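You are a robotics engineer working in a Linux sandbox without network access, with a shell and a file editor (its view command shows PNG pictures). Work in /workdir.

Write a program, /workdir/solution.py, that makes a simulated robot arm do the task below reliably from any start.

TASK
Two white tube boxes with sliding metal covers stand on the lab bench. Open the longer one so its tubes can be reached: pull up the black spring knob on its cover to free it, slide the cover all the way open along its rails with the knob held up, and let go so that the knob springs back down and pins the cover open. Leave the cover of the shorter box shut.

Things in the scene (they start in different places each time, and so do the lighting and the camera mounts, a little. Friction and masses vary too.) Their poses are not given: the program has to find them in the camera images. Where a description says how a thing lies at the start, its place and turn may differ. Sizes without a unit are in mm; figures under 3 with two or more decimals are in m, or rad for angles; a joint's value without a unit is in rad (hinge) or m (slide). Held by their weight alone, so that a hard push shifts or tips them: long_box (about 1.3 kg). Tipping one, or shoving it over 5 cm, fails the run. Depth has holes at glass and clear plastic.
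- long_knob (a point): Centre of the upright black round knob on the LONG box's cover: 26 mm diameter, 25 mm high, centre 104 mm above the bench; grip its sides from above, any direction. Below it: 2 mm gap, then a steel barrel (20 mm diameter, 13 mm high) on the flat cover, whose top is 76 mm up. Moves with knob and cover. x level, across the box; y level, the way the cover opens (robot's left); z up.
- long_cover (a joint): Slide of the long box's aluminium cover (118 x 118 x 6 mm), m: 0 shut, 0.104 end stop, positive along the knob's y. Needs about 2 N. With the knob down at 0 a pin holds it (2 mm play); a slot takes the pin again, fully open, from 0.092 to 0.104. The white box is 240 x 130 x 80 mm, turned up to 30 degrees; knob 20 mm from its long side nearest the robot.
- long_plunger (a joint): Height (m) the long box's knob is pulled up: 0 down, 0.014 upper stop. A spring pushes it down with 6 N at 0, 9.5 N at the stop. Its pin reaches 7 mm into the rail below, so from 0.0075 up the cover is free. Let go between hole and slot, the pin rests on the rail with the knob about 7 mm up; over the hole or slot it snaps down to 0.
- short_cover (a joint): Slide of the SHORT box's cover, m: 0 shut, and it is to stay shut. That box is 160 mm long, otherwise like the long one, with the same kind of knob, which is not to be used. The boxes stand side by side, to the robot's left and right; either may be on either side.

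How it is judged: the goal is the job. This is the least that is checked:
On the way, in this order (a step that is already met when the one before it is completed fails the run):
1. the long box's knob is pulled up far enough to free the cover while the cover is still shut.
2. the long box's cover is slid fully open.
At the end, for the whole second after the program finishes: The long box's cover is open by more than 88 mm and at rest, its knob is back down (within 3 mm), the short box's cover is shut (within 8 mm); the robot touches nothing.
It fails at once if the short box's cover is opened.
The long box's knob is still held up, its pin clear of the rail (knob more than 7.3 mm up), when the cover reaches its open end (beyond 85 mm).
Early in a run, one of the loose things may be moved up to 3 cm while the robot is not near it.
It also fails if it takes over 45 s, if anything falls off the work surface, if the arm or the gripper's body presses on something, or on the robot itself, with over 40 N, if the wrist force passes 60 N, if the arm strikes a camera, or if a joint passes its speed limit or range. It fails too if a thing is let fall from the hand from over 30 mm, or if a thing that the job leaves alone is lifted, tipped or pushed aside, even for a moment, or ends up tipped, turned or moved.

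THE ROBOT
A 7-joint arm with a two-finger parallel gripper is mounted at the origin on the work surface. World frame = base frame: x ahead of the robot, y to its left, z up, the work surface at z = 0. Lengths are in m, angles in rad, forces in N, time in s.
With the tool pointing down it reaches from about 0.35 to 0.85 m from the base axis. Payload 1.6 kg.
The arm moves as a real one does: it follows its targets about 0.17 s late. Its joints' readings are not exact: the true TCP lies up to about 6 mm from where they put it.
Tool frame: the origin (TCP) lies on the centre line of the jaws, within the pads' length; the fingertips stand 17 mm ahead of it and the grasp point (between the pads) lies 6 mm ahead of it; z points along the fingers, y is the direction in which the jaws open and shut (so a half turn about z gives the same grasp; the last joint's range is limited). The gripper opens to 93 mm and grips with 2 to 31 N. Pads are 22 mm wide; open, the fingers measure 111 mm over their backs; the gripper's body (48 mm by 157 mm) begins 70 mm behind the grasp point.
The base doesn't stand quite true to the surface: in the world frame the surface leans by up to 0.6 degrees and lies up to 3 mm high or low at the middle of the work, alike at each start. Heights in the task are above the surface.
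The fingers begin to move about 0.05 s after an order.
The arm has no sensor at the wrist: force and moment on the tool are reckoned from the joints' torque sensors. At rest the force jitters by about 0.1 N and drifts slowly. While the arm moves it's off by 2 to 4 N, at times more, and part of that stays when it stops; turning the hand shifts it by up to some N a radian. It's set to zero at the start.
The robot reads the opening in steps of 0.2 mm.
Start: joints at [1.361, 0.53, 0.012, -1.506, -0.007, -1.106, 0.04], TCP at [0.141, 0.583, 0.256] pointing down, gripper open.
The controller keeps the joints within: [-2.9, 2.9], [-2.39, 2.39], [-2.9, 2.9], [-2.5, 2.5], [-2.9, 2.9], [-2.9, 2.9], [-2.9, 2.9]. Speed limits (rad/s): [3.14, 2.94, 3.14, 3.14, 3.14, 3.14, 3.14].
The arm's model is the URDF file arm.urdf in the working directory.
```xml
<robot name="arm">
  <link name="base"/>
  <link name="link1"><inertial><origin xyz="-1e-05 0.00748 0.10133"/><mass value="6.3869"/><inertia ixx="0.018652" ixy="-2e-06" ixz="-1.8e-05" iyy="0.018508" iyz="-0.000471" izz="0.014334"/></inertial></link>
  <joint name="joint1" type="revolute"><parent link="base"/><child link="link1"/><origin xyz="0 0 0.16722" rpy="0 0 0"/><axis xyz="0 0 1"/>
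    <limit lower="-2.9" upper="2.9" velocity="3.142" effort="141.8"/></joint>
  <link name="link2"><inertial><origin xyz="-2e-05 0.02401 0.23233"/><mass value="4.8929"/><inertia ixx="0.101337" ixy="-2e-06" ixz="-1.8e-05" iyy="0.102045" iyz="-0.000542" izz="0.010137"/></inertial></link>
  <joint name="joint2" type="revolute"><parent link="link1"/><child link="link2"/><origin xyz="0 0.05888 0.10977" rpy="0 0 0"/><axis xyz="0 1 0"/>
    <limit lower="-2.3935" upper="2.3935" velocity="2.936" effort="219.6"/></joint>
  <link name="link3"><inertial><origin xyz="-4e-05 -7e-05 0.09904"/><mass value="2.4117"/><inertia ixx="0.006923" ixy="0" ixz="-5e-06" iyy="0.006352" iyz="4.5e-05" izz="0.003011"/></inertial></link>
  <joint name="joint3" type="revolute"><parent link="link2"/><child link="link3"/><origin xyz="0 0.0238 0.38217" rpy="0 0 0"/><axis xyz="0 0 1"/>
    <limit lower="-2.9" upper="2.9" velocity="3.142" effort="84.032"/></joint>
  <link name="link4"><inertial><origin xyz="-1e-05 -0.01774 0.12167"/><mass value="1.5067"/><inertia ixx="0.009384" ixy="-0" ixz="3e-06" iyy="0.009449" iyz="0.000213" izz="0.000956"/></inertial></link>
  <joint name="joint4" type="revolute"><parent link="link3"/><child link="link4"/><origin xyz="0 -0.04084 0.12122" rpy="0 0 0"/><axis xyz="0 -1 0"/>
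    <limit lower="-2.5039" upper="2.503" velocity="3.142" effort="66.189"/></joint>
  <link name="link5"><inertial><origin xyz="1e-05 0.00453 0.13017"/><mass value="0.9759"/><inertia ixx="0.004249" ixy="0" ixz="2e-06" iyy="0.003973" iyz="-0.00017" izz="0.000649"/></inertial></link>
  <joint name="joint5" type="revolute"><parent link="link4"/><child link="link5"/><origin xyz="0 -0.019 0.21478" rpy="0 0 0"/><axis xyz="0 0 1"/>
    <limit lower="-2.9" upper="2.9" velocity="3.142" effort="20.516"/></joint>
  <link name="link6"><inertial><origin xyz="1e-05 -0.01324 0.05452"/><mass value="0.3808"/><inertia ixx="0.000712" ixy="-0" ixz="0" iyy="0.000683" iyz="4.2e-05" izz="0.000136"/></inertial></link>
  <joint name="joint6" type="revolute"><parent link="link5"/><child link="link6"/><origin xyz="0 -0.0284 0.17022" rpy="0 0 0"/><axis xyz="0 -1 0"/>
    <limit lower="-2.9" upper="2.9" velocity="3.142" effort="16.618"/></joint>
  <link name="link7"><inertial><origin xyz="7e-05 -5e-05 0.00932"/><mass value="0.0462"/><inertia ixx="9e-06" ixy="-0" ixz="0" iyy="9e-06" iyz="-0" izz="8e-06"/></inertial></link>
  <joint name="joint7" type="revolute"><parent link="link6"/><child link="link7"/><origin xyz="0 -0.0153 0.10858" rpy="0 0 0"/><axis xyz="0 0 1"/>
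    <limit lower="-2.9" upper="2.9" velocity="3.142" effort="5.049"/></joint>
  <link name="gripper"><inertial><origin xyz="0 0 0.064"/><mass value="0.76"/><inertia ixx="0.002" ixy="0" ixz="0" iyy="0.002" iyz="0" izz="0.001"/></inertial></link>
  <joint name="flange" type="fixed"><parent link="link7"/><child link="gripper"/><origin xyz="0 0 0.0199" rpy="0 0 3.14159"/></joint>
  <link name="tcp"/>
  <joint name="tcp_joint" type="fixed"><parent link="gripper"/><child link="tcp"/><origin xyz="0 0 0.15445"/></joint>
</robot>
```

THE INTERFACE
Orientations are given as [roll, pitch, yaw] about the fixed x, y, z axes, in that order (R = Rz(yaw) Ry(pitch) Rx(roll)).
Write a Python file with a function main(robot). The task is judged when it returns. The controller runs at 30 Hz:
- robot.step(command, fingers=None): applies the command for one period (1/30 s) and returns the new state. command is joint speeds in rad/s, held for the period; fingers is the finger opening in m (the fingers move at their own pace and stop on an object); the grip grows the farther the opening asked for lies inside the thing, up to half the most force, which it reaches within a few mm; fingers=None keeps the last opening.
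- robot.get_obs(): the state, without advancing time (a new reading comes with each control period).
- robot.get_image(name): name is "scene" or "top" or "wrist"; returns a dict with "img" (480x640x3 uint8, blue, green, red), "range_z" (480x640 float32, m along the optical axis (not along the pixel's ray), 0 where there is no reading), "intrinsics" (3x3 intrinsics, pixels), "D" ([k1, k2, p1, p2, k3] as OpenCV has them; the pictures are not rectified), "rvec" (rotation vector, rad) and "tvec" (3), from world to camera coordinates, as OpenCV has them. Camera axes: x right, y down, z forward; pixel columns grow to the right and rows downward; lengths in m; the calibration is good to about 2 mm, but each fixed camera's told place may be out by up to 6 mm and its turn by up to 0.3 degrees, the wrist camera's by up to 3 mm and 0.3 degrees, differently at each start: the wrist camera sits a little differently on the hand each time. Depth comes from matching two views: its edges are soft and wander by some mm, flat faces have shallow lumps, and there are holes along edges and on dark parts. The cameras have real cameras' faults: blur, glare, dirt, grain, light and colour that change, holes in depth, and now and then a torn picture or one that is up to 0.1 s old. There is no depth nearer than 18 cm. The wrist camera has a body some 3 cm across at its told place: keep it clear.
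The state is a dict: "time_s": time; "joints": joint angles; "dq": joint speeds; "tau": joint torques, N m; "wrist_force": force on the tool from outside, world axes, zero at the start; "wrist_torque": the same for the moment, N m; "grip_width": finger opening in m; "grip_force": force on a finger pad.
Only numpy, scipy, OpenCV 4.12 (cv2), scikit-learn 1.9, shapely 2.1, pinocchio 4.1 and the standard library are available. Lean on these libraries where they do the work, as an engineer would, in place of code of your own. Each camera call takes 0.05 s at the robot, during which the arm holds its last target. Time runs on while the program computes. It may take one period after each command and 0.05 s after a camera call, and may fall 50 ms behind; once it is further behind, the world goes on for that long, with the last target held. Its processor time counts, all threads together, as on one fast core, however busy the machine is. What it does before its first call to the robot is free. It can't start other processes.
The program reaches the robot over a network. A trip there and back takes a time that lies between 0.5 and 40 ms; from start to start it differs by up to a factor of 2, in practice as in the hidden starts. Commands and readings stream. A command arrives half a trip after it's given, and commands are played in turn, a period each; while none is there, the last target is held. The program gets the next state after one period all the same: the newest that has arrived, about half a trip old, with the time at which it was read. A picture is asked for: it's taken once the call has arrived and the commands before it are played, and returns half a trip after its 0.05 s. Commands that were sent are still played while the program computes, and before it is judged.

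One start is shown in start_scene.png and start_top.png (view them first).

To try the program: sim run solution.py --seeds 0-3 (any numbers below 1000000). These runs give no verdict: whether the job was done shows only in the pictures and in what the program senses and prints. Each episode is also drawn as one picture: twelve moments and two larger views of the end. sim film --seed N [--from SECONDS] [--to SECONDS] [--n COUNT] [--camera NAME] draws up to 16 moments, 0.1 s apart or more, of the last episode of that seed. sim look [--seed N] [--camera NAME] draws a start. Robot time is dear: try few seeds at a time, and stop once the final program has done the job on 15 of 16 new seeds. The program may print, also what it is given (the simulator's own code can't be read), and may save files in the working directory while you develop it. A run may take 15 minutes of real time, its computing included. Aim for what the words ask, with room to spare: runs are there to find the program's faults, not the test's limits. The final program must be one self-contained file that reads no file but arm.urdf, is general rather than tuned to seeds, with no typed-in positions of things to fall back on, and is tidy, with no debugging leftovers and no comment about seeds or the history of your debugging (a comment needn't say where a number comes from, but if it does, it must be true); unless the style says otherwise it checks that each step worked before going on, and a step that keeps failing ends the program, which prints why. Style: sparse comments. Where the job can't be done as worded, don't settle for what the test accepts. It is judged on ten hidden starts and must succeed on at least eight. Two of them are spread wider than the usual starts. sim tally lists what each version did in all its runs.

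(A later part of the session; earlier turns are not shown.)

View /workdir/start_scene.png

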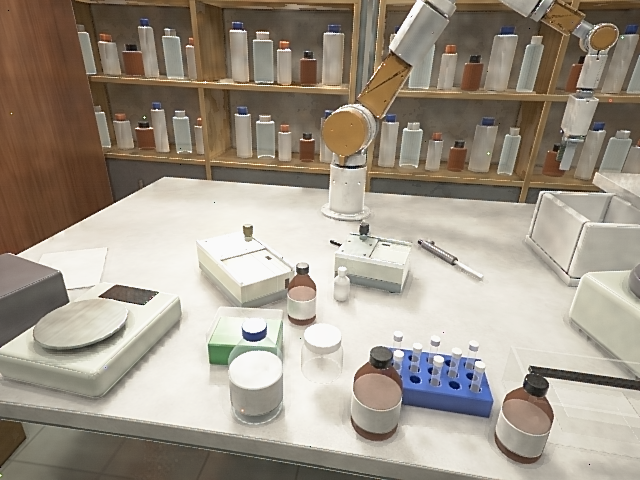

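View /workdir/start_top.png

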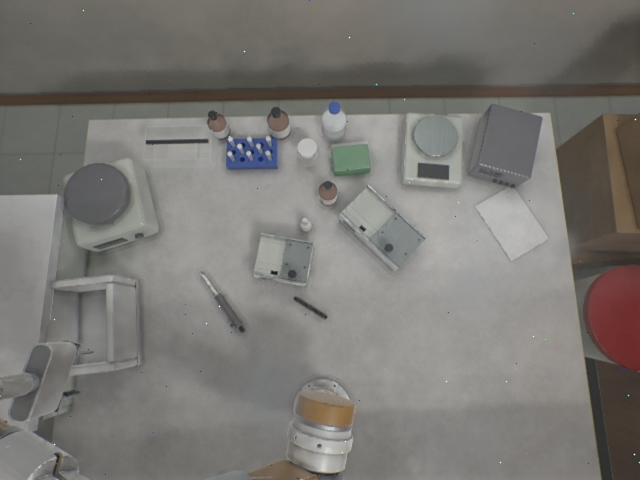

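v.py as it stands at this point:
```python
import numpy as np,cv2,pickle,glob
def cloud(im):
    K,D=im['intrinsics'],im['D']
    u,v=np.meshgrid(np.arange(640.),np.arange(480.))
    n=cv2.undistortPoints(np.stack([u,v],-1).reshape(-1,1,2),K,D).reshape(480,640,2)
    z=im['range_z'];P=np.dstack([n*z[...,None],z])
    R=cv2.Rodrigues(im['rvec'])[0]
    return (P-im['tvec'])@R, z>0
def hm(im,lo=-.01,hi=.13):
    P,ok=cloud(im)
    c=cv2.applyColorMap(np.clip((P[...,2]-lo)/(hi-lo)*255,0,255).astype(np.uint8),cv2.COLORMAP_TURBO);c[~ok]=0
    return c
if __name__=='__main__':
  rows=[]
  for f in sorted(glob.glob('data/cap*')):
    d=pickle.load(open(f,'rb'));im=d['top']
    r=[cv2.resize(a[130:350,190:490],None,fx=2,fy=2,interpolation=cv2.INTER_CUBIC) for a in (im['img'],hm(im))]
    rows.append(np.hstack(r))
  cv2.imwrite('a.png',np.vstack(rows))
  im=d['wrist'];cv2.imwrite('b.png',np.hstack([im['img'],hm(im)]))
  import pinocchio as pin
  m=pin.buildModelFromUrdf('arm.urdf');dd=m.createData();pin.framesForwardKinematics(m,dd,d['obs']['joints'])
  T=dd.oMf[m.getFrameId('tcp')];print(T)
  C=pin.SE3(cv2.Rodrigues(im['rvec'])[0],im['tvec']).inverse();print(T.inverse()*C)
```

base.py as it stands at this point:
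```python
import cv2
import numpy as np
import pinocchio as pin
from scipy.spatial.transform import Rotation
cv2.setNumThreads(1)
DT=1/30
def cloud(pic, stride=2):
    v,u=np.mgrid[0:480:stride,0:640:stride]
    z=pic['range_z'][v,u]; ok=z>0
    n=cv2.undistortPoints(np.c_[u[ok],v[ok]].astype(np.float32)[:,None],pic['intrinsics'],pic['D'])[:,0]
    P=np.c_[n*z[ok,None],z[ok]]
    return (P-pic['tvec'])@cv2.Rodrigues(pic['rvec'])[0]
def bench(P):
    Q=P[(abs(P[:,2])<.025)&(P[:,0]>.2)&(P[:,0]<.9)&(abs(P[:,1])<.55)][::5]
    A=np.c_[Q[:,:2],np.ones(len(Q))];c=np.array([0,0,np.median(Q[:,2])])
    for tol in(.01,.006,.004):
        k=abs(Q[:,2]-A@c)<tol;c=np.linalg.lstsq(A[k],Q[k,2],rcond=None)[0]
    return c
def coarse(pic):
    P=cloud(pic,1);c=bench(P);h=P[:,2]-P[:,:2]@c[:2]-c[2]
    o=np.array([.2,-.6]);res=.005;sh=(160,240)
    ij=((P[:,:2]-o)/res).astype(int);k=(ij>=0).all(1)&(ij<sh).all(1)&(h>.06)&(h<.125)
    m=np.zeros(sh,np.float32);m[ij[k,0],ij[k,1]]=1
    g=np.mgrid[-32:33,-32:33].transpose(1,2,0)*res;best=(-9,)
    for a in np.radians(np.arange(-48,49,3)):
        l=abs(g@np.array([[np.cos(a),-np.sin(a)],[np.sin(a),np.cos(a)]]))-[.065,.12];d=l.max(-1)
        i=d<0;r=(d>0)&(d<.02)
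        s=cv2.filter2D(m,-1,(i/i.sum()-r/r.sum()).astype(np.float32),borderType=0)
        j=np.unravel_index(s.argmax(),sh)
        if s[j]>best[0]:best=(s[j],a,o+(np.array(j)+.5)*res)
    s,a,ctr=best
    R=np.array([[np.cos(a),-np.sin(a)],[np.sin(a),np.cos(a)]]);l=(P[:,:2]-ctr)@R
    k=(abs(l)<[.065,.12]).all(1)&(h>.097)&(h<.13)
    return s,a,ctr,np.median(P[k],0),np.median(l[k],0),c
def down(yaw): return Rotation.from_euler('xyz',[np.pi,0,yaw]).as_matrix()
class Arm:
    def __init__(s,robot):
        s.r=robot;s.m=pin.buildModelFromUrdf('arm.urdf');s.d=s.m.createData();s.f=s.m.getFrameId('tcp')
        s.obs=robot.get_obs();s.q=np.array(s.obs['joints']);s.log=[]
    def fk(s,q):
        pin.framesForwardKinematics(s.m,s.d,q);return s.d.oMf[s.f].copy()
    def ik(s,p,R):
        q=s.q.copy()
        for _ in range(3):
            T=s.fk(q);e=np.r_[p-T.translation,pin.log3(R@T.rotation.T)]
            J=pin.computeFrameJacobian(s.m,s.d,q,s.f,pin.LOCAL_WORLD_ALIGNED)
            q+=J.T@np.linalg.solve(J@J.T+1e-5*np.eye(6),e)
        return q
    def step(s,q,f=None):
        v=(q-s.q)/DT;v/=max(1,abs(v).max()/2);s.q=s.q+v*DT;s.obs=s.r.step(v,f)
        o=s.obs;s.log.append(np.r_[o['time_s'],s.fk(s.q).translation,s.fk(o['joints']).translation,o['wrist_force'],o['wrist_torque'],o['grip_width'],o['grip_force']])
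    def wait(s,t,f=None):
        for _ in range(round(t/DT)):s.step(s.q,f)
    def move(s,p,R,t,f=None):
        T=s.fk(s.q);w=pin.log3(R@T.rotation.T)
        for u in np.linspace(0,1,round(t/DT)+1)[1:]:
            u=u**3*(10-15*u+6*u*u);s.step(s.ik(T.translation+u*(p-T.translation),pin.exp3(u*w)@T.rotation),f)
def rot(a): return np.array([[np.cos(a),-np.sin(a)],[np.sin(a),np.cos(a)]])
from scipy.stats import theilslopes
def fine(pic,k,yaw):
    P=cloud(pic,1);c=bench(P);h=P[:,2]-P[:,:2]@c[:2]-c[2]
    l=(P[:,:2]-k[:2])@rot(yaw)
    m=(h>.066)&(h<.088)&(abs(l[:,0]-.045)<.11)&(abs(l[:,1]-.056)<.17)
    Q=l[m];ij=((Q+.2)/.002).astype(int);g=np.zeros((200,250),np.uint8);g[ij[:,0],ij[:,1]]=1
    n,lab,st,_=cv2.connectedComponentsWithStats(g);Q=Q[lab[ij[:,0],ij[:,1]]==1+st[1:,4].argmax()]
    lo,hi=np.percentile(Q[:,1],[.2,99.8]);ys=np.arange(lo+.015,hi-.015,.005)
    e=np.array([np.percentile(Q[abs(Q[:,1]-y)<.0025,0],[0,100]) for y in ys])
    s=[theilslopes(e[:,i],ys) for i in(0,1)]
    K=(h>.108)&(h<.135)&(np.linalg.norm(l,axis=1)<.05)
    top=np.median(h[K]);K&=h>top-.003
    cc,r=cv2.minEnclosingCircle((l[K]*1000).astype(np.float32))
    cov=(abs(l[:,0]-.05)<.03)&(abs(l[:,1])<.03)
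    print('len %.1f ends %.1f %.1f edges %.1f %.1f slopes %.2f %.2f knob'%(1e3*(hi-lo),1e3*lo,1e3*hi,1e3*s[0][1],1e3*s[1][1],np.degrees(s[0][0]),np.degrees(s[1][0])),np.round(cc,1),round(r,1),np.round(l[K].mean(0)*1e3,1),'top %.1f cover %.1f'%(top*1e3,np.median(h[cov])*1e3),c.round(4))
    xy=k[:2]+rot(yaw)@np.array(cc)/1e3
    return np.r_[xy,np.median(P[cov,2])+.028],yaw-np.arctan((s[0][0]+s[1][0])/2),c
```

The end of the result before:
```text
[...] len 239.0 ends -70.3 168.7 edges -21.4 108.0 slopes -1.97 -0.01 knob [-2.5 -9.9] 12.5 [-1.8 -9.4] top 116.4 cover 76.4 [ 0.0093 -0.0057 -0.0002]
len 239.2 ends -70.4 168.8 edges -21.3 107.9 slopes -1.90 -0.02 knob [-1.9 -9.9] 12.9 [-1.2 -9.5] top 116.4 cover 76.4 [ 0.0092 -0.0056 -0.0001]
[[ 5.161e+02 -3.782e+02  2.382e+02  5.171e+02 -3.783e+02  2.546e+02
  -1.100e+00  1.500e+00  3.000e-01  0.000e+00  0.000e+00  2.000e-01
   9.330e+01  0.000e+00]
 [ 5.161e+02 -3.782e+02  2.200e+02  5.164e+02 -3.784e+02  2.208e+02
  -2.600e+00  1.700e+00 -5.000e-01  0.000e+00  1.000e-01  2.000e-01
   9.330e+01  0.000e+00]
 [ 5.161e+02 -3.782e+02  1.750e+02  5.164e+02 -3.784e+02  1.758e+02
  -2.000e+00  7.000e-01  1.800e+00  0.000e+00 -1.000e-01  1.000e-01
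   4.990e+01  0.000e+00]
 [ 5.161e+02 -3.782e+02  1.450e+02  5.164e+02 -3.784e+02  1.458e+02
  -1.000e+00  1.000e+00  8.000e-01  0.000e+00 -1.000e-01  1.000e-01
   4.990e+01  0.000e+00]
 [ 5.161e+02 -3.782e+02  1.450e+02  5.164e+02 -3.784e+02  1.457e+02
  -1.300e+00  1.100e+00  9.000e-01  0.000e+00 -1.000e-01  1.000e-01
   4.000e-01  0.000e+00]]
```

```bash
cd /workdir; cat base.py > e2.py; cat >> e2.py <<'E'
import pickle,time
def main(robot):
    a=Arm(robot);pics=[]
    def snap(n='wrist'):
        p=robot.get_image(n);p['obs']=robot.get_obs();pics.append(p);return p
    s,yaw,ctr,k,_,c=coarse(snap('top'));R=down(yaw);print(s,yaw,k)
    a.move(np.r_[k[:2]+rot(yaw)@[-.025,.04],.24],R,3.);a.wait(.6)
    k,yaw,c=fine(snap(),k,yaw);R=down(yaw);y=np.r_[rot(yaw)[:,1],0];z=np.array([0,0,1.])
    g=k+z*.004
    a.move(g+z*.05,R,1.2,.05);a.move(g,R,1.2);a.wait(.5);snap();snap('scene')
    a.wait(.6,.03);a.wait(1,.01);snap();snap('scene')
    a.move(g+z*.011,R,2);a.wait(.6);snap();snap('scene')
    a.move(g+z*.011+y*.1,R,4);a.wait(.6);snap();snap('scene')
    a.move(g+y*.1,R,1.5);a.wait(.5);snap();a.wait(.6,.05)
    a.move(np.r_[k[:2]+rot(yaw)@[-.025,.1],.24],R,1.5);a.move(np.r_[k[:2]+rot(yaw)@[-.025,.04],.24],R,1,.093);a.wait(.5);snap()
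    pickle.dump((pics,np.array(a.log),yaw,k,c),open('data/e2_%d.pkl'%(1000*abs(k[1])),'wb'))
E
sim run e2.py --seeds 0-1
cat > v3.py <<'E'
from v import *
from base import rot
np.set_printoptions(linewidth=200,suppress=True,precision=1)
rows=[]
for f in sorted(glob.glob('data/e2*')):
    p,log,yaw,k,c=pickle.load(open(f,'rb'))
    rows.append(np.hstack([p[i]['img'] for i in (2,4,6)]));rows.append(np.hstack([p[i]['img'] for i in (8,10,11)]))
    R=np.eye(3);R[:2,:2]=rot(yaw)
    print(f)
    for r in log[170:540:7]: print('%.1f'%r[0],(r[1:4]-k)@R*1e3,(r[4:7]-k)@R*1e3,r[7:10]@R,r[10:13]@R*10,'%.1f %.1f'%(r[13]*1e3,r[14]))
cv2.imwrite('a.png',np.vstack(rows))
E
python v3.py
```

View /workdir/a.png

```text
seed 0: ran (23.04 s, 0.23 s of it while the program computed)
  peaks (forces smoothed over 0.04 s; joint_speed as a share of its limit): {'wrist_N': 9.26, 'joint_speed': 0.14}
  printed:
    0.9180233 -0.5759586531581288 [0.50337018 0.13566807 0.11621959]
    len 239.6 ends -58.7 180.9 edges -24.0 107.9 slopes -0.74 -0.45 knob [-2.7  1.5] 12.3 [-2.2  1.8] top 116.5 cover 76.5 [ 0.0096  0.0071 -0.0022]
seed 1: ran (22.98 s, 0.17 s of it while the program computed)
  peaks (forces smoothed over 0.04 s; joint_speed as a share of its limit): {'wrist_N': 9.82, 'joint_speed': 0.49}
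  printed:
    0.9086364 0.4188790204786391 [ 0.51607662 -0.3781629   0.10930863]
    len 239.1 ends -70.1 169.0 edges -23.6 109.2 slopes -0.26 -0.12 knob [-2.3 -9.3] 12.7 [-1.4 -8.7] top 116.3 cover 76.4 [ 0.0102 -0.0046 -0.0001]
seed 0 drawn, picture: /workdir/pics/film_9_0.png
seed 1 drawn, picture: /workdir/pics/film_9_1.png
2 run
data/e2_138.pkl
6.0 [-0.  -0.   9.2] [ 0.2  0.2 18.8] [ 4.9 -3.4 -0. ] [-5.6 -8.5 -2.7] 49.9 0.0
6.2 [-0.   0.   4.1] [0.2 0.2 7.4] [ 5.3 -3.  -1. ] [-5.3 -9.1 -2.8] 49.9 0.0
6.5 [0. 0. 4.] [0.4 0.4 5. ] [ 5.  -2.7 -0.8] [-4.9 -8.7 -2.6] 49.9 0.0
6.7 [0. 0. 4.] [0.3 0.5 4.8] [ 5.2 -2.6 -0.8] [-4.9 -8.4 -2.6] 49.9 0.0
7.0 [0. 0. 4.] [0.3 0.4 4.6] [ 4.7 -2.6 -0.9] [-4.8 -8.1 -2.5] 37.0 0.0
7.2 [0. 0. 4.] [0.3 0.  4.5] [ 4.9 -4.   0.5] [-7.4 -8.4 -2.4] 30.0 0.8
7.5 [0. 0. 4.] [0.3 0.  4.5] [ 5.  -3.7  0.6] [-7.4 -8.4 -2.4] 30.0 0.8
7.7 [0. 0. 4.] [ 0.3 -0.2  4.5] [ 4.8 -4.4  3.4] [-9.1 -7.9 -2.4] 25.4 15.5
8.0 [0. 0. 4.] [ 0.3 -0.2  4.5] [ 4.7 -4.4  3.3] [-9.  -7.9 -2.4] 25.4 15.5
8.2 [0. 0. 4.] [ 0.3 -0.2  4.5] [ 4.8 -4.6  3.4] [-8.9 -7.9 -2.5] 25.4 15.5
8.4 [0. 0. 4.] [ 0.3 -0.2  4.5] [ 4.7 -4.5  3.3] [-9.  -7.9 -2.4] 25.4 15.5
8.8 [-0.  -0.   4.1] [ 0.3 -0.2  4.5] [ 4.6 -4.7  3.2] [-9.  -7.9 -2.4] 25.4 15.5
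9.0 [-0.  -0.   4.6] [ 0.3 -0.2  4.5] [ 4.9 -4.5  3.3] [-8.7 -8.5 -2.4] 25.4 15.5
9.2 [-0. -0.  6.] [ 0.2 -0.2  4.6] [ 7.3 -3.3 -4.2] [ -6.1 -12.5  -2.3] 25.4 15.5
9.4 [-0.  -0.   8.1] [-0.3 -0.2  6.1] [ 6.6 -2.8 -9. ] [ -5.4 -11.3  -2.7] 25.4 15.5
9.7 [-0.  -0.  10.5] [-0.5  0.1  9. ] [ 6.  -3.9 -9.7] [-7.5 -9.9 -3.3] 25.4 15.5
9.9 [-0.  -0.  12.7] [-0.1  0.3 11.6] [ 6.1 -4.1 -9.1] [ -7.5 -10.1  -3.8] 25.4 15.5
10.2 [-0.  -0.  14.2] [ 0.2  0.4 13.7] [ 6.  -3.7 -9.3] [-6.7 -9.7 -3.7] 25.4 15.5
10.4 [ 0.   0.  14.9] [ 0.3  0.5 15. ] [ 6.1 -3.8 -9.5] [ -6.9 -10.1  -3.9] 25.4 15.5
10.6 [-0. -0. 15.] [ 0.3  0.4 15.5] [ 6.1 -3.3 -9.5] [ -6.2 -10.1  -3.8] 25.4 15.5
10.8 [-0. -0. 15.] [ 0.3  0.4 15.5] [ 6.2 -3.2 -9.7] [ -6.  -10.2  -3.8] 25.4 15.5
11.1 [-0. -0. 15.] [ 0.3  0.4 15.5] [ 6.4 -3.3 -9.8] [ -5.9 -10.2  -3.8] 25.4 15.5
11.4 [-0.  0. 15.] [ 0.3  0.4 15.5] [ 6.3 -3.2 -9.6] [ -6.  -10.1  -3.8] 25.4 15.5
11.7 [-0.   0.7 15. ] [ 0.3  0.4 15.6] [ 6.1 -3.5 -9.4] [-6.3 -9.8 -3.7] 25.4 15.5
11.9 [-0.   2.7 15. ] [ 0.1  1.2 16. ] [ 6.4 -4.5 -9.4] [-9.2 -9.6 -4.4] 25.4 15.5
12.1 [-0.   6.5 15. ] [ 0.3  3.5 15.7] [ 6.  -5.3 -8.9] [-10.5  -9.2  -4.6] 25.4 15.5
12.4 [-0.  12.2 15. ] [ 0.6  8.1 15.7] [ 4.8 -5.3 -8.7] [-10.2  -7.   -4. ] 25.4 15.5
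12.6 [-0.  19.8 15. ] [ 0.4 14.8 15.6] [ 5.1 -4.7 -9. ] [-9.3 -8.3 -4.5] 25.4 15.5
12.8 [-0.  28.9 15. ] [ 0.3 22.9 15.5] [ 5.8 -4.3 -9.1] [-8.5 -9.1 -4.9] 25.4 15.5
13.1 [-0.  39.2 15. ] [ 0.3 32.5 15.5] [ 6.5 -5.1 -8.9] [ -9.3 -10.4  -5.3] 25.4 15.5
13.3 [-0. 50. 15.] [ 0.3 43.  15.5] [ 5.9 -6.5 -9.3] [-11.7  -9.7  -5.3] 25.4 15.5
13.5 [-0.  60.8 15. ] [ 0.3 53.8 15.5] [ 4.  -6.  -8.7] [-10.4  -6.   -4.1] 25.4 15.5
13.8 [-0.  71.1 15. ] [ 0.3 64.5 15.5] [  5.9  -5.9 -10. ] [-10.7  -9.6  -5.1] 25.4 15.5
14.0 [-0.  80.2 15. ] [ 0.3 74.4 15.6] [ 4.4 -5.6 -8.7] [-9.6 -6.8 -4.3] 25.4 15.5
14.2 [-0.  87.8 15. ] [ 0.3 83.1 15.6] [ 4.4 -5.3 -9. ] [-9.7 -7.3 -4.3] 25.4 15.5
14.5 [-0.  93.5 15. ] [ 0.3 90.1 15.6] [ 5.5 -6.2 -9.3] [-10.8  -8.9  -4.8] 25.4 15.5
14.7 [-0.  97.3 15. ] [ 0.3 95.2 15.6] [ 5.5 -5.9 -9.9] [-10.7  -9.   -4.8] 25.4 15.5
14.9 [-0.  99.3 15. ] [ 0.3 98.4 15.6] [  6.1  -5.9 -10. ] [-10.8  -9.8  -5. ] 25.4 15.5
15.2 [ -0. 100.  15.] [ 0.3 99.9 15.6] [ 5.6 -6.2 -9.8] [-11.2  -9.2  -4.8] 25.4 15.5
15.4 [  0. 100.  15.] [  0.2 100.3  15.6] [ 5.7 -6.3 -9.6] [-11.2  -9.5  -4.9] 25.4 15.5
15.6 [  0. 100.  15.] [  0.2 100.3  15.6] [ 5.8 -6.1 -9.7] [-11.3  -9.6  -4.9] 25.4 15.5
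15.9 [  0. 100.  15.] [  0.2 100.3  15.6] [ 5.7 -6.3 -9.6] [-11.2  -9.5  -4.9] 25.4 15.5
16.2 [  0.  100.   14.8] [  0.2 100.3  15.6] [ 5.8 -6.  -9.5] [-11.1  -9.4  -5. ] 25.4 15.5
16.4 [ -0.  100.   13.4] [  0.1 100.4  15.2] [ 5.1 -6.2 -9. ] [-11.1  -8.6  -4.9] 25.4 15.5
16.7 [ -0.  100.   10.6] [  0.2 101.2  13.5] [ 4.9 -5.6 -8.6] [-10.1  -7.9  -5. ] 25.4 15.5
16.9 [ -0.  100.    7.5] [ -0.3 101.2  10.4] [ 5.  -4.6 -8. ] [-8.1 -8.2 -5.2] 25.4 15.5
17.1 [ -0.  100.    5.1] [ -0.1 101.2   7.4] [ 4.3 -3.4 -6.7] [-5.9 -6.9 -5.1] 25.4 15.5
17.4 [  0.  100.    4.1] [ -0.  101.1   5.5] [ 3.7 -2.7 -6.6] [-4.6 -6.1 -5.1] 25.4 15.5
17.6 [  0. 100.   4.] [ -0.4 100.9   4.9] [ 1.8 -3.  -4.3] [-5.8 -2.8 -5.3] 25.4 15.5
17.8 [  0. 100.   4.] [ -0.4 100.8   4.8] [ 0.2 -3.  -2.4] [-5.5  0.7 -5.2] 25.4 15.5
18.1 [  0. 100.   4.] [ -0.  100.8   4.9] [ 5.  -4.3 -0.9] [-8.1 -8.5 -2.8] 26.5 0.0
18.3 [  0. 100.   4.] [ 1.9 99.9  5.2] [ 5.  -4.7 -1.7] [-8.5 -8.2 -2.8] 49.7 0.0
18.6 [  0. 100.   4.] [ 1.8 99.9  5. ] [ 5.  -4.6 -1.1] [-8.3 -8.5 -2.9] 49.9 0.0
data/e2_387.pkl
6.0 [-0.   0.   9.2] [ 0.2 -0.2 18.9] [-3.2  2.   0.8] [0.2 0.  0.7] 49.9 0.0
6.2 [-0.   0.   4.1] [ 0.1 -0.2  7.5] [-2.8  1.8  0.5] [0.3 0.3 0.8] 49.9 0.0
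6.4 [0. 0. 4.] [ 0.2 -0.5  5.1] [-3.1  2.3  0.3] [0.5 0.5 1.1] 49.9 0.0
6.7 [0. 0. 4.] [ 0.3 -0.4  5. ] [-2.9  2.2  0.3] [0.4 0.4 1.1] 49.9 0.0
7.0 [0. 0. 4.] [ 0.2 -0.4  4.7] [-2.8  2.   0.5] [0.5 0.3 1.1] 37.0 0.0
7.2 [0. 0. 4.] [ 0.2 -0.8  4.7] [-2.4  0.5 -0.1] [-2.4 -0.2  1. ] 30.0 0.8
7.5 [0. 0. 4.] [ 0.2 -0.6  4.7] [-2.3  0.5  0.2] [-2.4 -0.7  1. ] 30.0 0.8
7.7 [0. 0. 4.] [ 0.1 -1.1  4.8] [-1.5 -2.5 -0.4] [-7.4 -1.6  0.6] 25.4 15.5
7.9 [0. 0. 4.] [ 0.1 -1.1  4.8] [-1.3 -3.3 -0.7] [-8.7 -2.   0.6] 25.4 15.5
8.2 [0. 0. 4.] [ 0.1 -1.1  4.8] [-1.4 -3.1 -0.5] [-8.6 -2.2  0.6] 25.4 15.5
8.4 [0. 0. 4.] [ 0.1 -1.1  4.8] [-1.4 -3.1 -0.7] [-8.6 -2.1  0.6] 25.4 15.5
8.8 [0.  0.  4.1] [ 0.1 -1.1  4.8] [-1.3 -3.3 -0.5] [-8.6 -2.1  0.7] 25.4 15.5
9.0 [-0.   0.   4.6] [ 0.1 -1.1  4.8] [-1.3 -3.4 -0.8] [-9.3 -2.2  0.7] 25.4 15.5
9.2 [-0.  0.  6.] [-0.  -0.8  4.8] [-1.8 -3.9 -1.9] [-10.   -1.3   0.3] 25.4 15.5
9.4 [-0.   0.   8.1] [-0.4  1.   5.1] [-2.2  0.1 -7.9] [-3.  -0.3 -0.7] 25.4 15.5
9.7 [-0.   0.  10.5] [-0.3  1.1  8.1] [-1.6  1.  -8.1] [-1.4 -0.6 -0.6] 25.4 15.5
9.9 [-0.   0.  12.7] [-0.   0.8 11.3] [-3.   2.9 -8. ] [ 2.2  0.6 -0.3] 25.4 15.5
10.2 [-0.   0.  14.2] [ 0.4  0.3 13.6] [-2.1  2.9 -8.4] [ 3.1 -0.2 -0.3] 25.4 15.5
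10.4 [-0.   0.  14.9] [ 0.4 -0.1 15. ] [-1.6  2.6 -8.9] [ 3.2 -0.7 -0.4] 25.4 15.5
10.6 [ 0.  0. 15.] [ 0.3 -0.2 15.5] [-0.9  2.9 -9. ] [ 3.3 -1.  -0.2] 25.4 15.5
10.8 [ 0.  0. 15.] [ 0.3 -0.3 15.6] [-1.1  2.7 -9.1] [ 3.4 -1.2 -0.2] 25.4 15.5
11.1 [ 0.  0. 15.] [ 0.3 -0.3 15.6] [-1.   2.8 -8.8] [ 3.4 -1.3 -0.1] 25.4 15.5
11.4 [-0.  0. 15.] [ 0.2 -0.3 15.7] [-1.   2.6 -9.1] [ 3.4 -1.2 -0.2] 25.4 15.5
11.7 [-0.   0.7 15. ] [ 0.2 -0.3 15.8] [-0.9  2.5 -9.3] [ 3.4 -1.2 -0.3] 25.4 15.5
11.9 [-0.   2.7 15. ] [ 0.4 -0.1 16.2] [-1.4  0.7 -9.2] [ 0.6 -0.2 -0.5] 25.4 15.5
12.1 [-0.   6.5 15. ] [-0.4  2.1 16.3] [-1.7 -1.7 -8.3] [-3.9  0.4 -2.2] 25.4 15.5
12.3 [-0.  12.2 15. ] [ 0.   7.5 15.8] [-1.9 -2.  -8. ] [-3.9  0.1 -2.4] 25.4 15.5
12.6 [-0.  19.8 15. ] [ 0.2 14.1 15.7] [-1.6 -0.8 -7.5] [-3.9 -0.8 -1.7] 25.4 15.5
12.8 [-0.  28.9 15. ] [ 0.3 22.3 15.7] [-1.8 -0.6 -7.8] [-3.5 -0.5 -1.6] 25.4 15.5
13.1 [-0.  39.2 15. ] [ 0.3 31.9 15.7] [-1.5 -1.3 -7.9] [-3.4 -0.8 -2.2] 25.4 15.5
13.3 [-0. 50. 15.] [ 0.3 42.3 15.7] [-0.7 -0.8 -8.2] [-2.9 -1.1 -1.9] 25.4 15.5
13.5 [-0.  60.8 15. ] [ 0.4 53.2 15.6] [-0.1 -0.6 -7.9] [-2.8 -1.9 -1.8] 25.4 15.5
13.8 [-0.  71.1 15. ] [ 0.4 63.8 15.6] [ 0.  -0.6 -9.3] [-2.4 -1.2 -1.6] 25.4 15.5
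14.0 [-0.  80.2 15. ] [ 0.4 73.7 15.6] [  0.1  -0.4 -10. ] [-2.  -1.1 -1.5] 25.4 15.5
14.2 [-0.  87.8 15. ] [ 0.4 82.4 15.6] [  1.   -0.6 -10.1] [-2.2 -2.1 -1.5] 25.4 15.5
14.4 [-0.  93.5 15. ] [ 0.6 89.4 15.6] [ -0.3  -0.2 -10.1] [-2.  -2.4 -1.7] 25.4 15.5
14.7 [-0.  97.3 15. ] [ 0.3 94.5 15.6] [  0.3  -0.  -10. ] [-1.9 -2.4 -1. ] 25.4 15.5
14.9 [-0.  99.3 15. ] [ 0.3 97.7 15.6] [ 0.2  0.4 -9.8] [-1.8 -2.5 -0.6] 25.4 15.5
15.2 [ -0. 100.  15.] [ 0.3 99.2 15.6] [-0.3 -0.5 -9.8] [-2.  -2.6 -1.4] 25.4 15.5
15.4 [ -0. 100.  15.] [ 0.3 99.6 15.6] [ 0.1 -0.6 -9.7] [-1.9 -2.5 -1.3] 25.4 15.5
15.6 [ -0. 100.  15.] [ 0.3 99.6 15.6] [ 0.1 -0.6 -9.9] [-2.  -2.6 -1.3] 25.4 15.5
15.8 [ -0. 100.  15.] [ 0.3 99.7 15.6] [ 0.1 -0.4 -9.7] [-1.9 -2.4 -1.4] 25.4 15.5
16.2 [ -0.  100.   14.8] [ 0.3 99.7 15.6] [ 0.  -0.4 -9.8] [-1.9 -2.6 -1.4] 25.4 15.5
16.4 [ -0.  100.   13.4] [ 0.3 99.7 15.4] [-0.  -0.  -9.5] [-1.1 -2.5 -1.3] 25.4 15.5
16.6 [ -0.  100.   10.6] [ 0.3 99.6 13.7] [-0.7  0.5 -8.4] [-1.1 -1.8 -0.9] 25.4 15.5
16.9 [ -0.  100.    7.5] [ 0.3 99.6 10.4] [-1.2  0.1 -7.5] [-1.3 -1.9 -1.1] 25.4 15.5
17.1 [ -0.  100.    5.1] [ 0.3 99.6  7.4] [-1.2  0.4 -6.5] [-1.3 -2.1 -1.1] 25.4 15.5
17.4 [ -0.  100.    4.1] [ 0.3 99.5  5.4] [-0.9  0.7 -6.2] [-1.2 -2.3 -0.9] 25.4 15.5
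17.6 [  0. 100.   4.] [ 0.3 99.5  4.7] [-0.6  0.4 -5.7] [-1.3 -2.5 -0.8] 25.4 15.5
17.8 [  0. 100.   4.] [ 0.3 99.5  4.7] [-0.9  0.5 -5.8] [-1.6 -2.5 -0.7] 25.4 15.5
18.1 [  0. 100.   4.] [ 0.2 99.5  4.7] [-2.1  1.5  1. ] [0.  0.2 1. ] 26.5 0.0
18.3 [  0. 100.   4.] [ 0.2 99.6  4.7] [-2.   1.4  0.7] [ 0.1 -0.1  0.7] 49.7 0.0
18.6 [  0. 100.   4.] [ 0.2 99.6  4.7] [-2.1  1.6  1.1] [ 0.1 -0.2  0.6] 49.9 0.0
```

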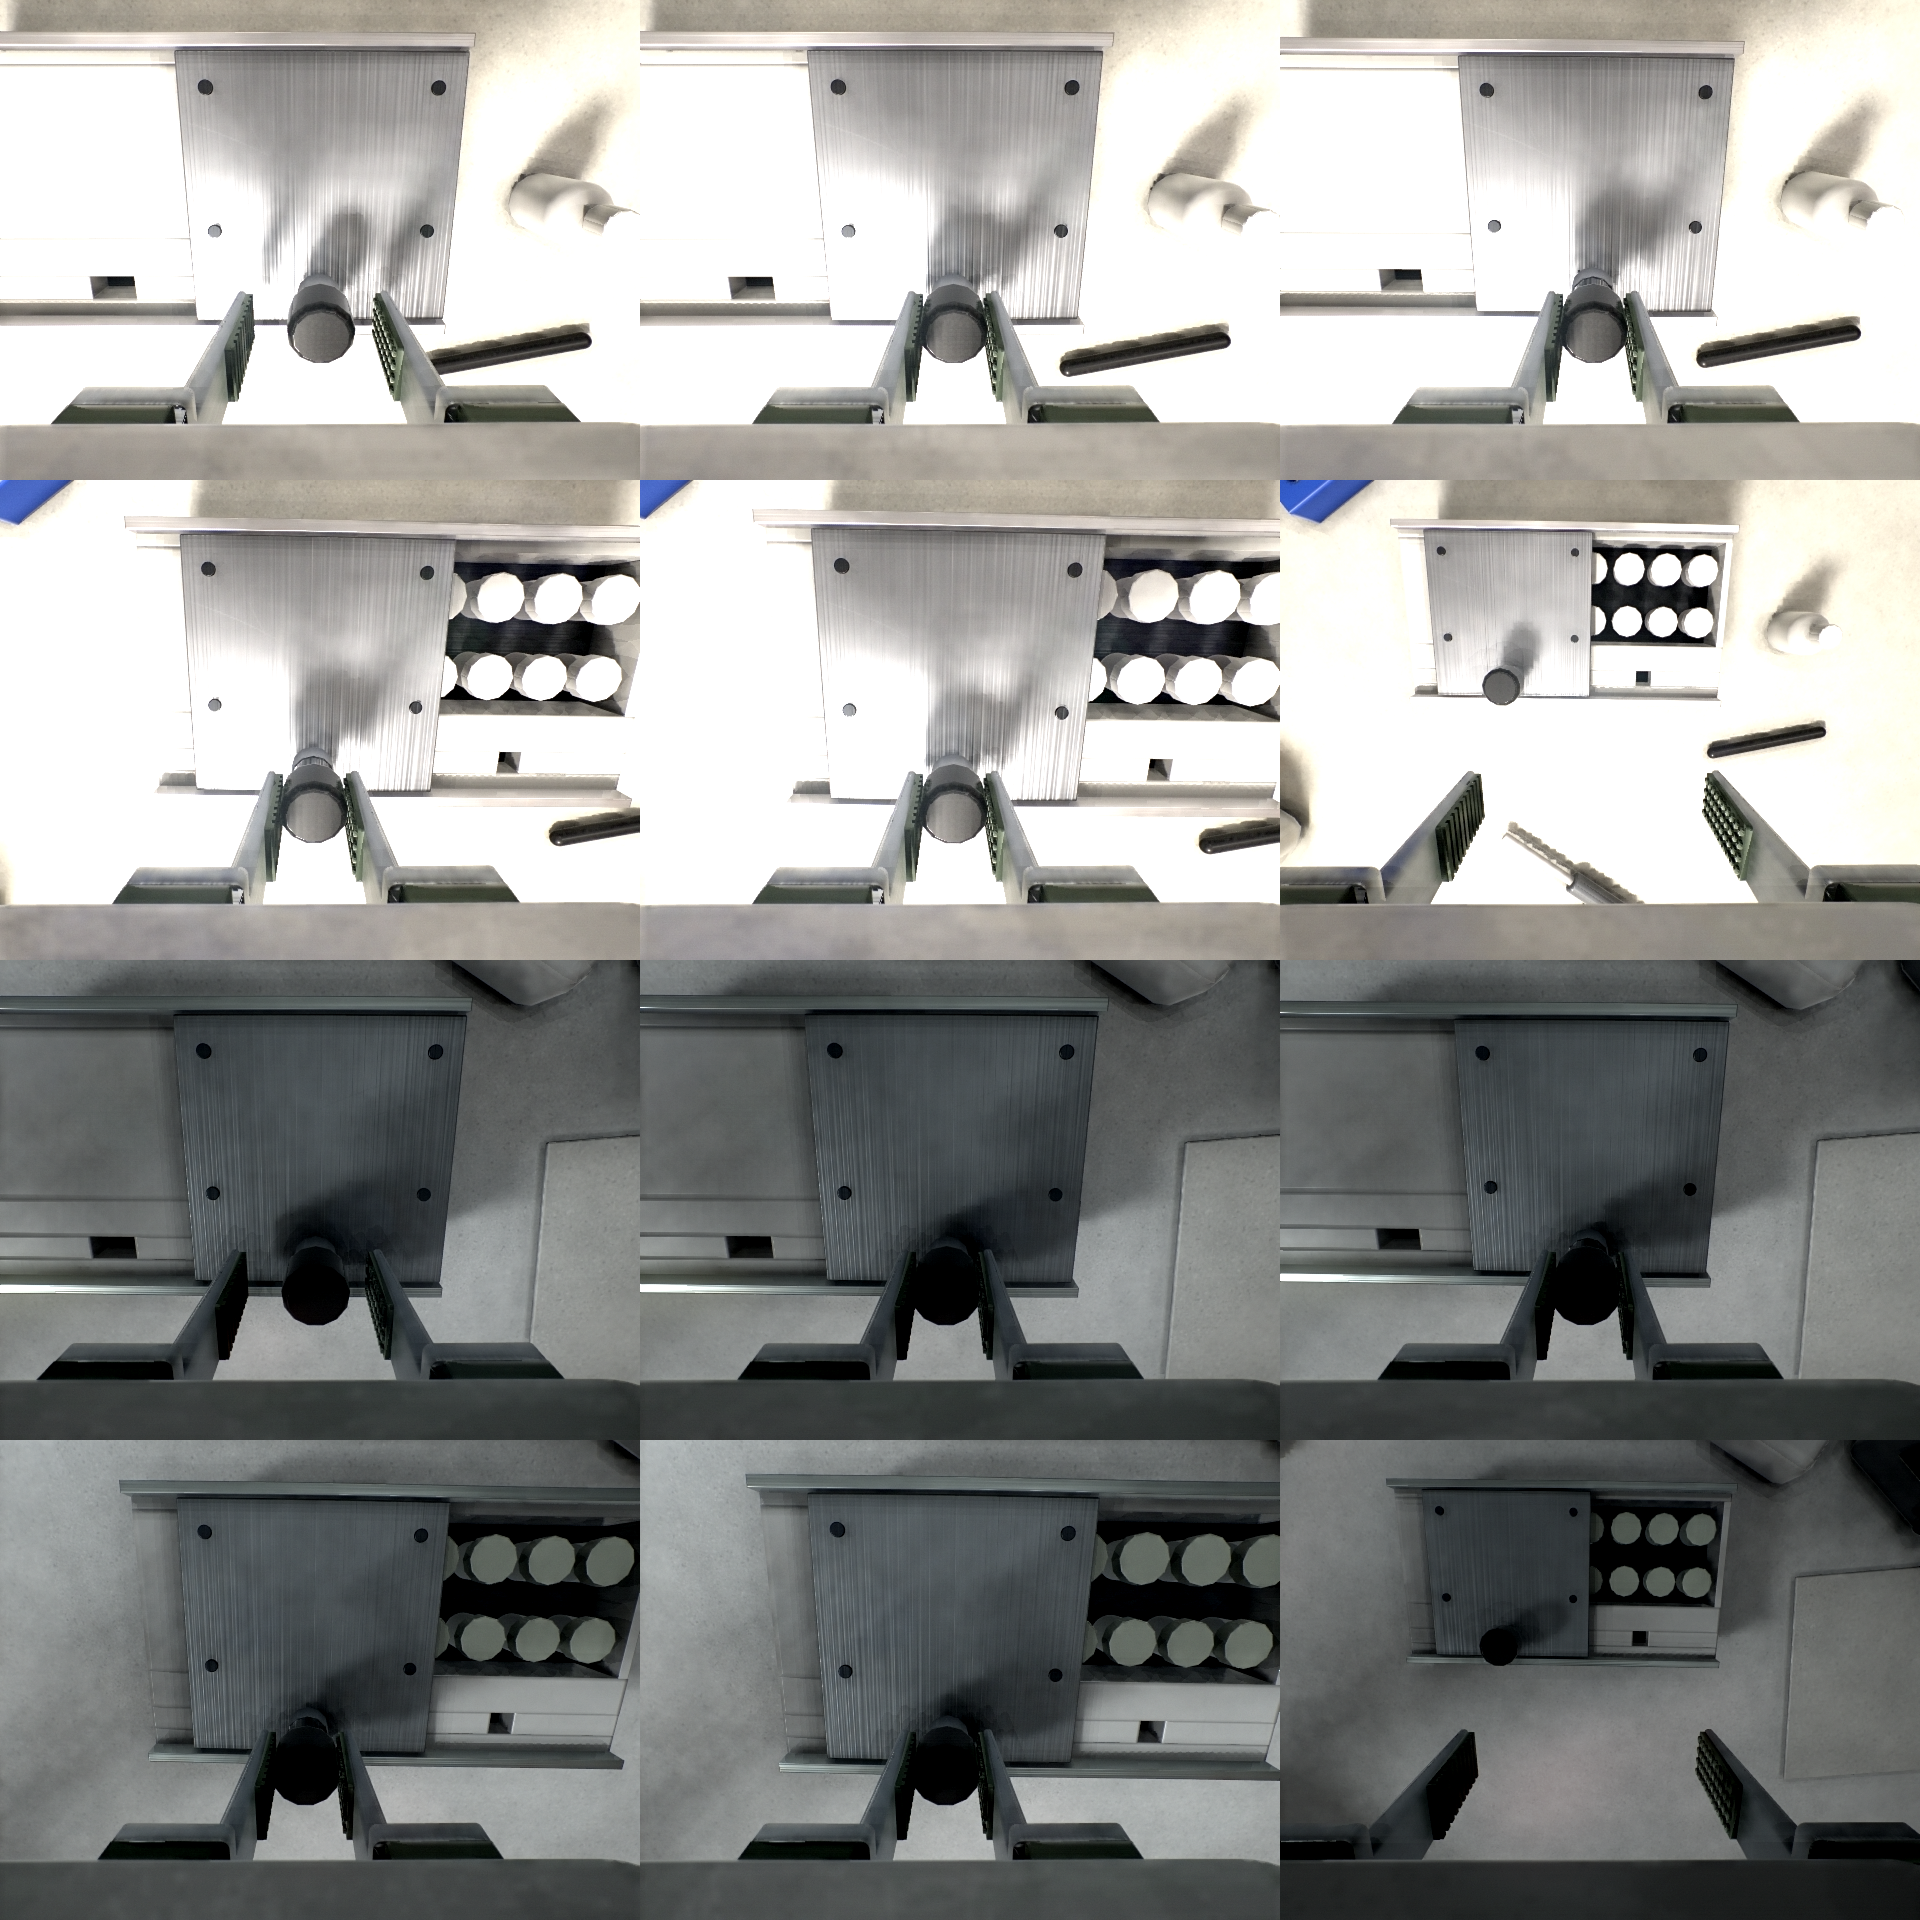

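```bash
cd /workdir; cat > v4.py <<'E'
from base import *
import pickle,glob
np.set_printoptions(linewidth=200,suppress=True,precision=2)
def screws(p,guess):
    g=cv2.cvtColor(p['img'],cv2.COLOR_BGR2GRAY).astype(float);out=[]
    for u,v in guess:
        w=g[v-13:v+14,u-13:u+14];lo=np.median(w[11:16,11:16]);hi=np.median(w)
        m=cv2.morphologyEx((w<(lo+hi)/2).astype(np.uint8),cv2.MORPH_OPEN,np.ones((3,3)))
        n,lab,st,c=cv2.connectedComponentsWithStats(m);out.append(c[lab[13,13]]+[u-13,v-13])
    return np.array(out)
G={'138':{2:[(205,87),(438,88),(214,231),(427,231)],4:[(198,87),(432,88),(208,231),(421,231)],6:[(206,90),(425,92),(214,226),(415,227)],8:[(208,89),(427,93),(214,225),(416,227)],10:[(201,86),(434,90),(209,230),(422,233)]},
'387':{2:[(203,91),(435,92),(213,233),(423,235)],4:[(195,91),(427,92),(205,233),(415,235)],6:[(202,93),(420,95),(210,227),(410,229)],8:[(204,92),(421,95),(211,226),(410,229)],10:[(197,90),(428,93),(205,232),(416,235)]}}
for f in sorted(glob.glob('data/e2*')):
    p,log,yaw,k,c=pickle.load(open(f,'rb'));print(f);fine(p[1],k,yaw)
    fine(p[11],k+np.r_[rot(yaw)@[0,.1],0]*.45,yaw)
    for i,g in G[f[-7:-4]].items():
        s=screws(p[i],g);n=cv2.undistortPoints(s[:,None],p[i]['intrinsics'],p[i]['D'])[:,0]
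        R=cv2.Rodrigues(p[i]['rvec'])[0];o=-R.T@p[i]['tvec'];d=np.c_[n,np.ones(4)]@R
        Rb=np.eye(3);Rb[:2,:2]=rot(yaw)
        if i==2:
            X=(o+d*((k[2]-.028-o[2])/d[:,2])[:,None]-k)@Rb;print(X*1e3)
        r0=cv2.Rodrigues(R@Rb)[0];t0=(R@k+p[i]['tvec']).reshape(3,1)
        r,t=cv2.solvePnPRefineLM(X,s,p[i]['intrinsics'],p[i]['D'],r0,t0)
        print(i,Rb.T@(R.T@(t.ravel()-p[i]['tvec'])-k)*1e3,np.degrees(cv2.Rodrigues(Rb.T@R.T@cv2.Rodrigues(r)[0])[0].ravel()),(p[i]['range_z'][:420]>0).mean())
from v import hm
cv2.imwrite('a.png',np.vstack([np.hstack([hm(p[i],.06,.09) for i in (1,11)]),np.hstack([hm(p[i],.06,.09) for i in (6,8)])]))
E
sed -i 's/(np.linalg.norm(l,axis=1)<.05)/(np.linalg.norm(l,axis=1)<.08)/' base.py; python v4.py
```

View /workdir/a.png

View /workdir/pics/film_9_1.png

```text
data/e2_138.pkl
len 239.5 ends -60.6 178.9 edges -21.1 110.8 slopes -0.17 0.14 knob [ 0. -0.] 12.3 [0.6 0.3] top 116.5 cover 76.5 [ 0.01  0.01 -0.  ]
len 238.5 ends -103.6 134.9 edges -23.1 108.8 slopes 0.89 0.63 knob [-1.3 56.7] 12.7 [-0.6 56.6] top 116.6 cover 75.8 [ 0.01  0.01 -0.  ]
[[ 90.56  44.38 -28.  ]
 [ 90.33 -50.16 -28.  ]
 [ 30.25  44.21 -28.  ]
 [ 30.19 -50.07 -28.  ]]
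2 [0. 0. 0.] [0. 0. 0.] 0.3870684523809524
4 [0.14 1.84 0.4 ] [0.39 0.26 0.02] 0.40765625
6 [0.09 2.41 1.72] [ 0.57  0.95 -0.39] 0.5525074404761905
8 [  0.11 102.35   1.58] [ 0.68  0.84 -0.84] 0.5462797619047619
10 [ -0.78 102.91   0.48] [ 0.46  0.19 -0.85] 0.4117001488095238
data/e2_387.pkl
len 239.2 ends -61.0 178.2 edges -21.4 111.4 slopes -0.02 0.08 knob [0. 0.] 12.7 [0.9 0.6] top 116.3 cover 76.4 [ 0.01 -0.   -0.  ]
len 238.5 ends -101.7 136.7 edges -23.6 109.3 slopes 0.87 0.64 knob [-1.2 58. ] 12.7 [-0.5 58. ] top 116.5 cover 75.7 [ 0.01 -0.   -0.  ]
[[ 89.    44.28 -28.  ]
 [ 88.71 -50.15 -28.  ]
 [ 29.09  44.21 -28.  ]
 [ 28.43 -49.68 -28.  ]]
2 [0. 0. 0.] [0. 0. 0.] 0.44359002976190476
4 [-0.13  2.77  0.04] [ 0.29  0.   -0.15] 0.4713541666666667
6 [0.51 3.74 1.2 ] [ 0.19  0.96 -0.29] 0.6228087797619047
8 [  0.56 103.51  -0.17] [ 0.48  0.71 -0.72] 0.6022061011904762
10 [  0.35 103.67  -0.41] [ 0.17  0.42 -0.7 ] 0.4575186011904762
```

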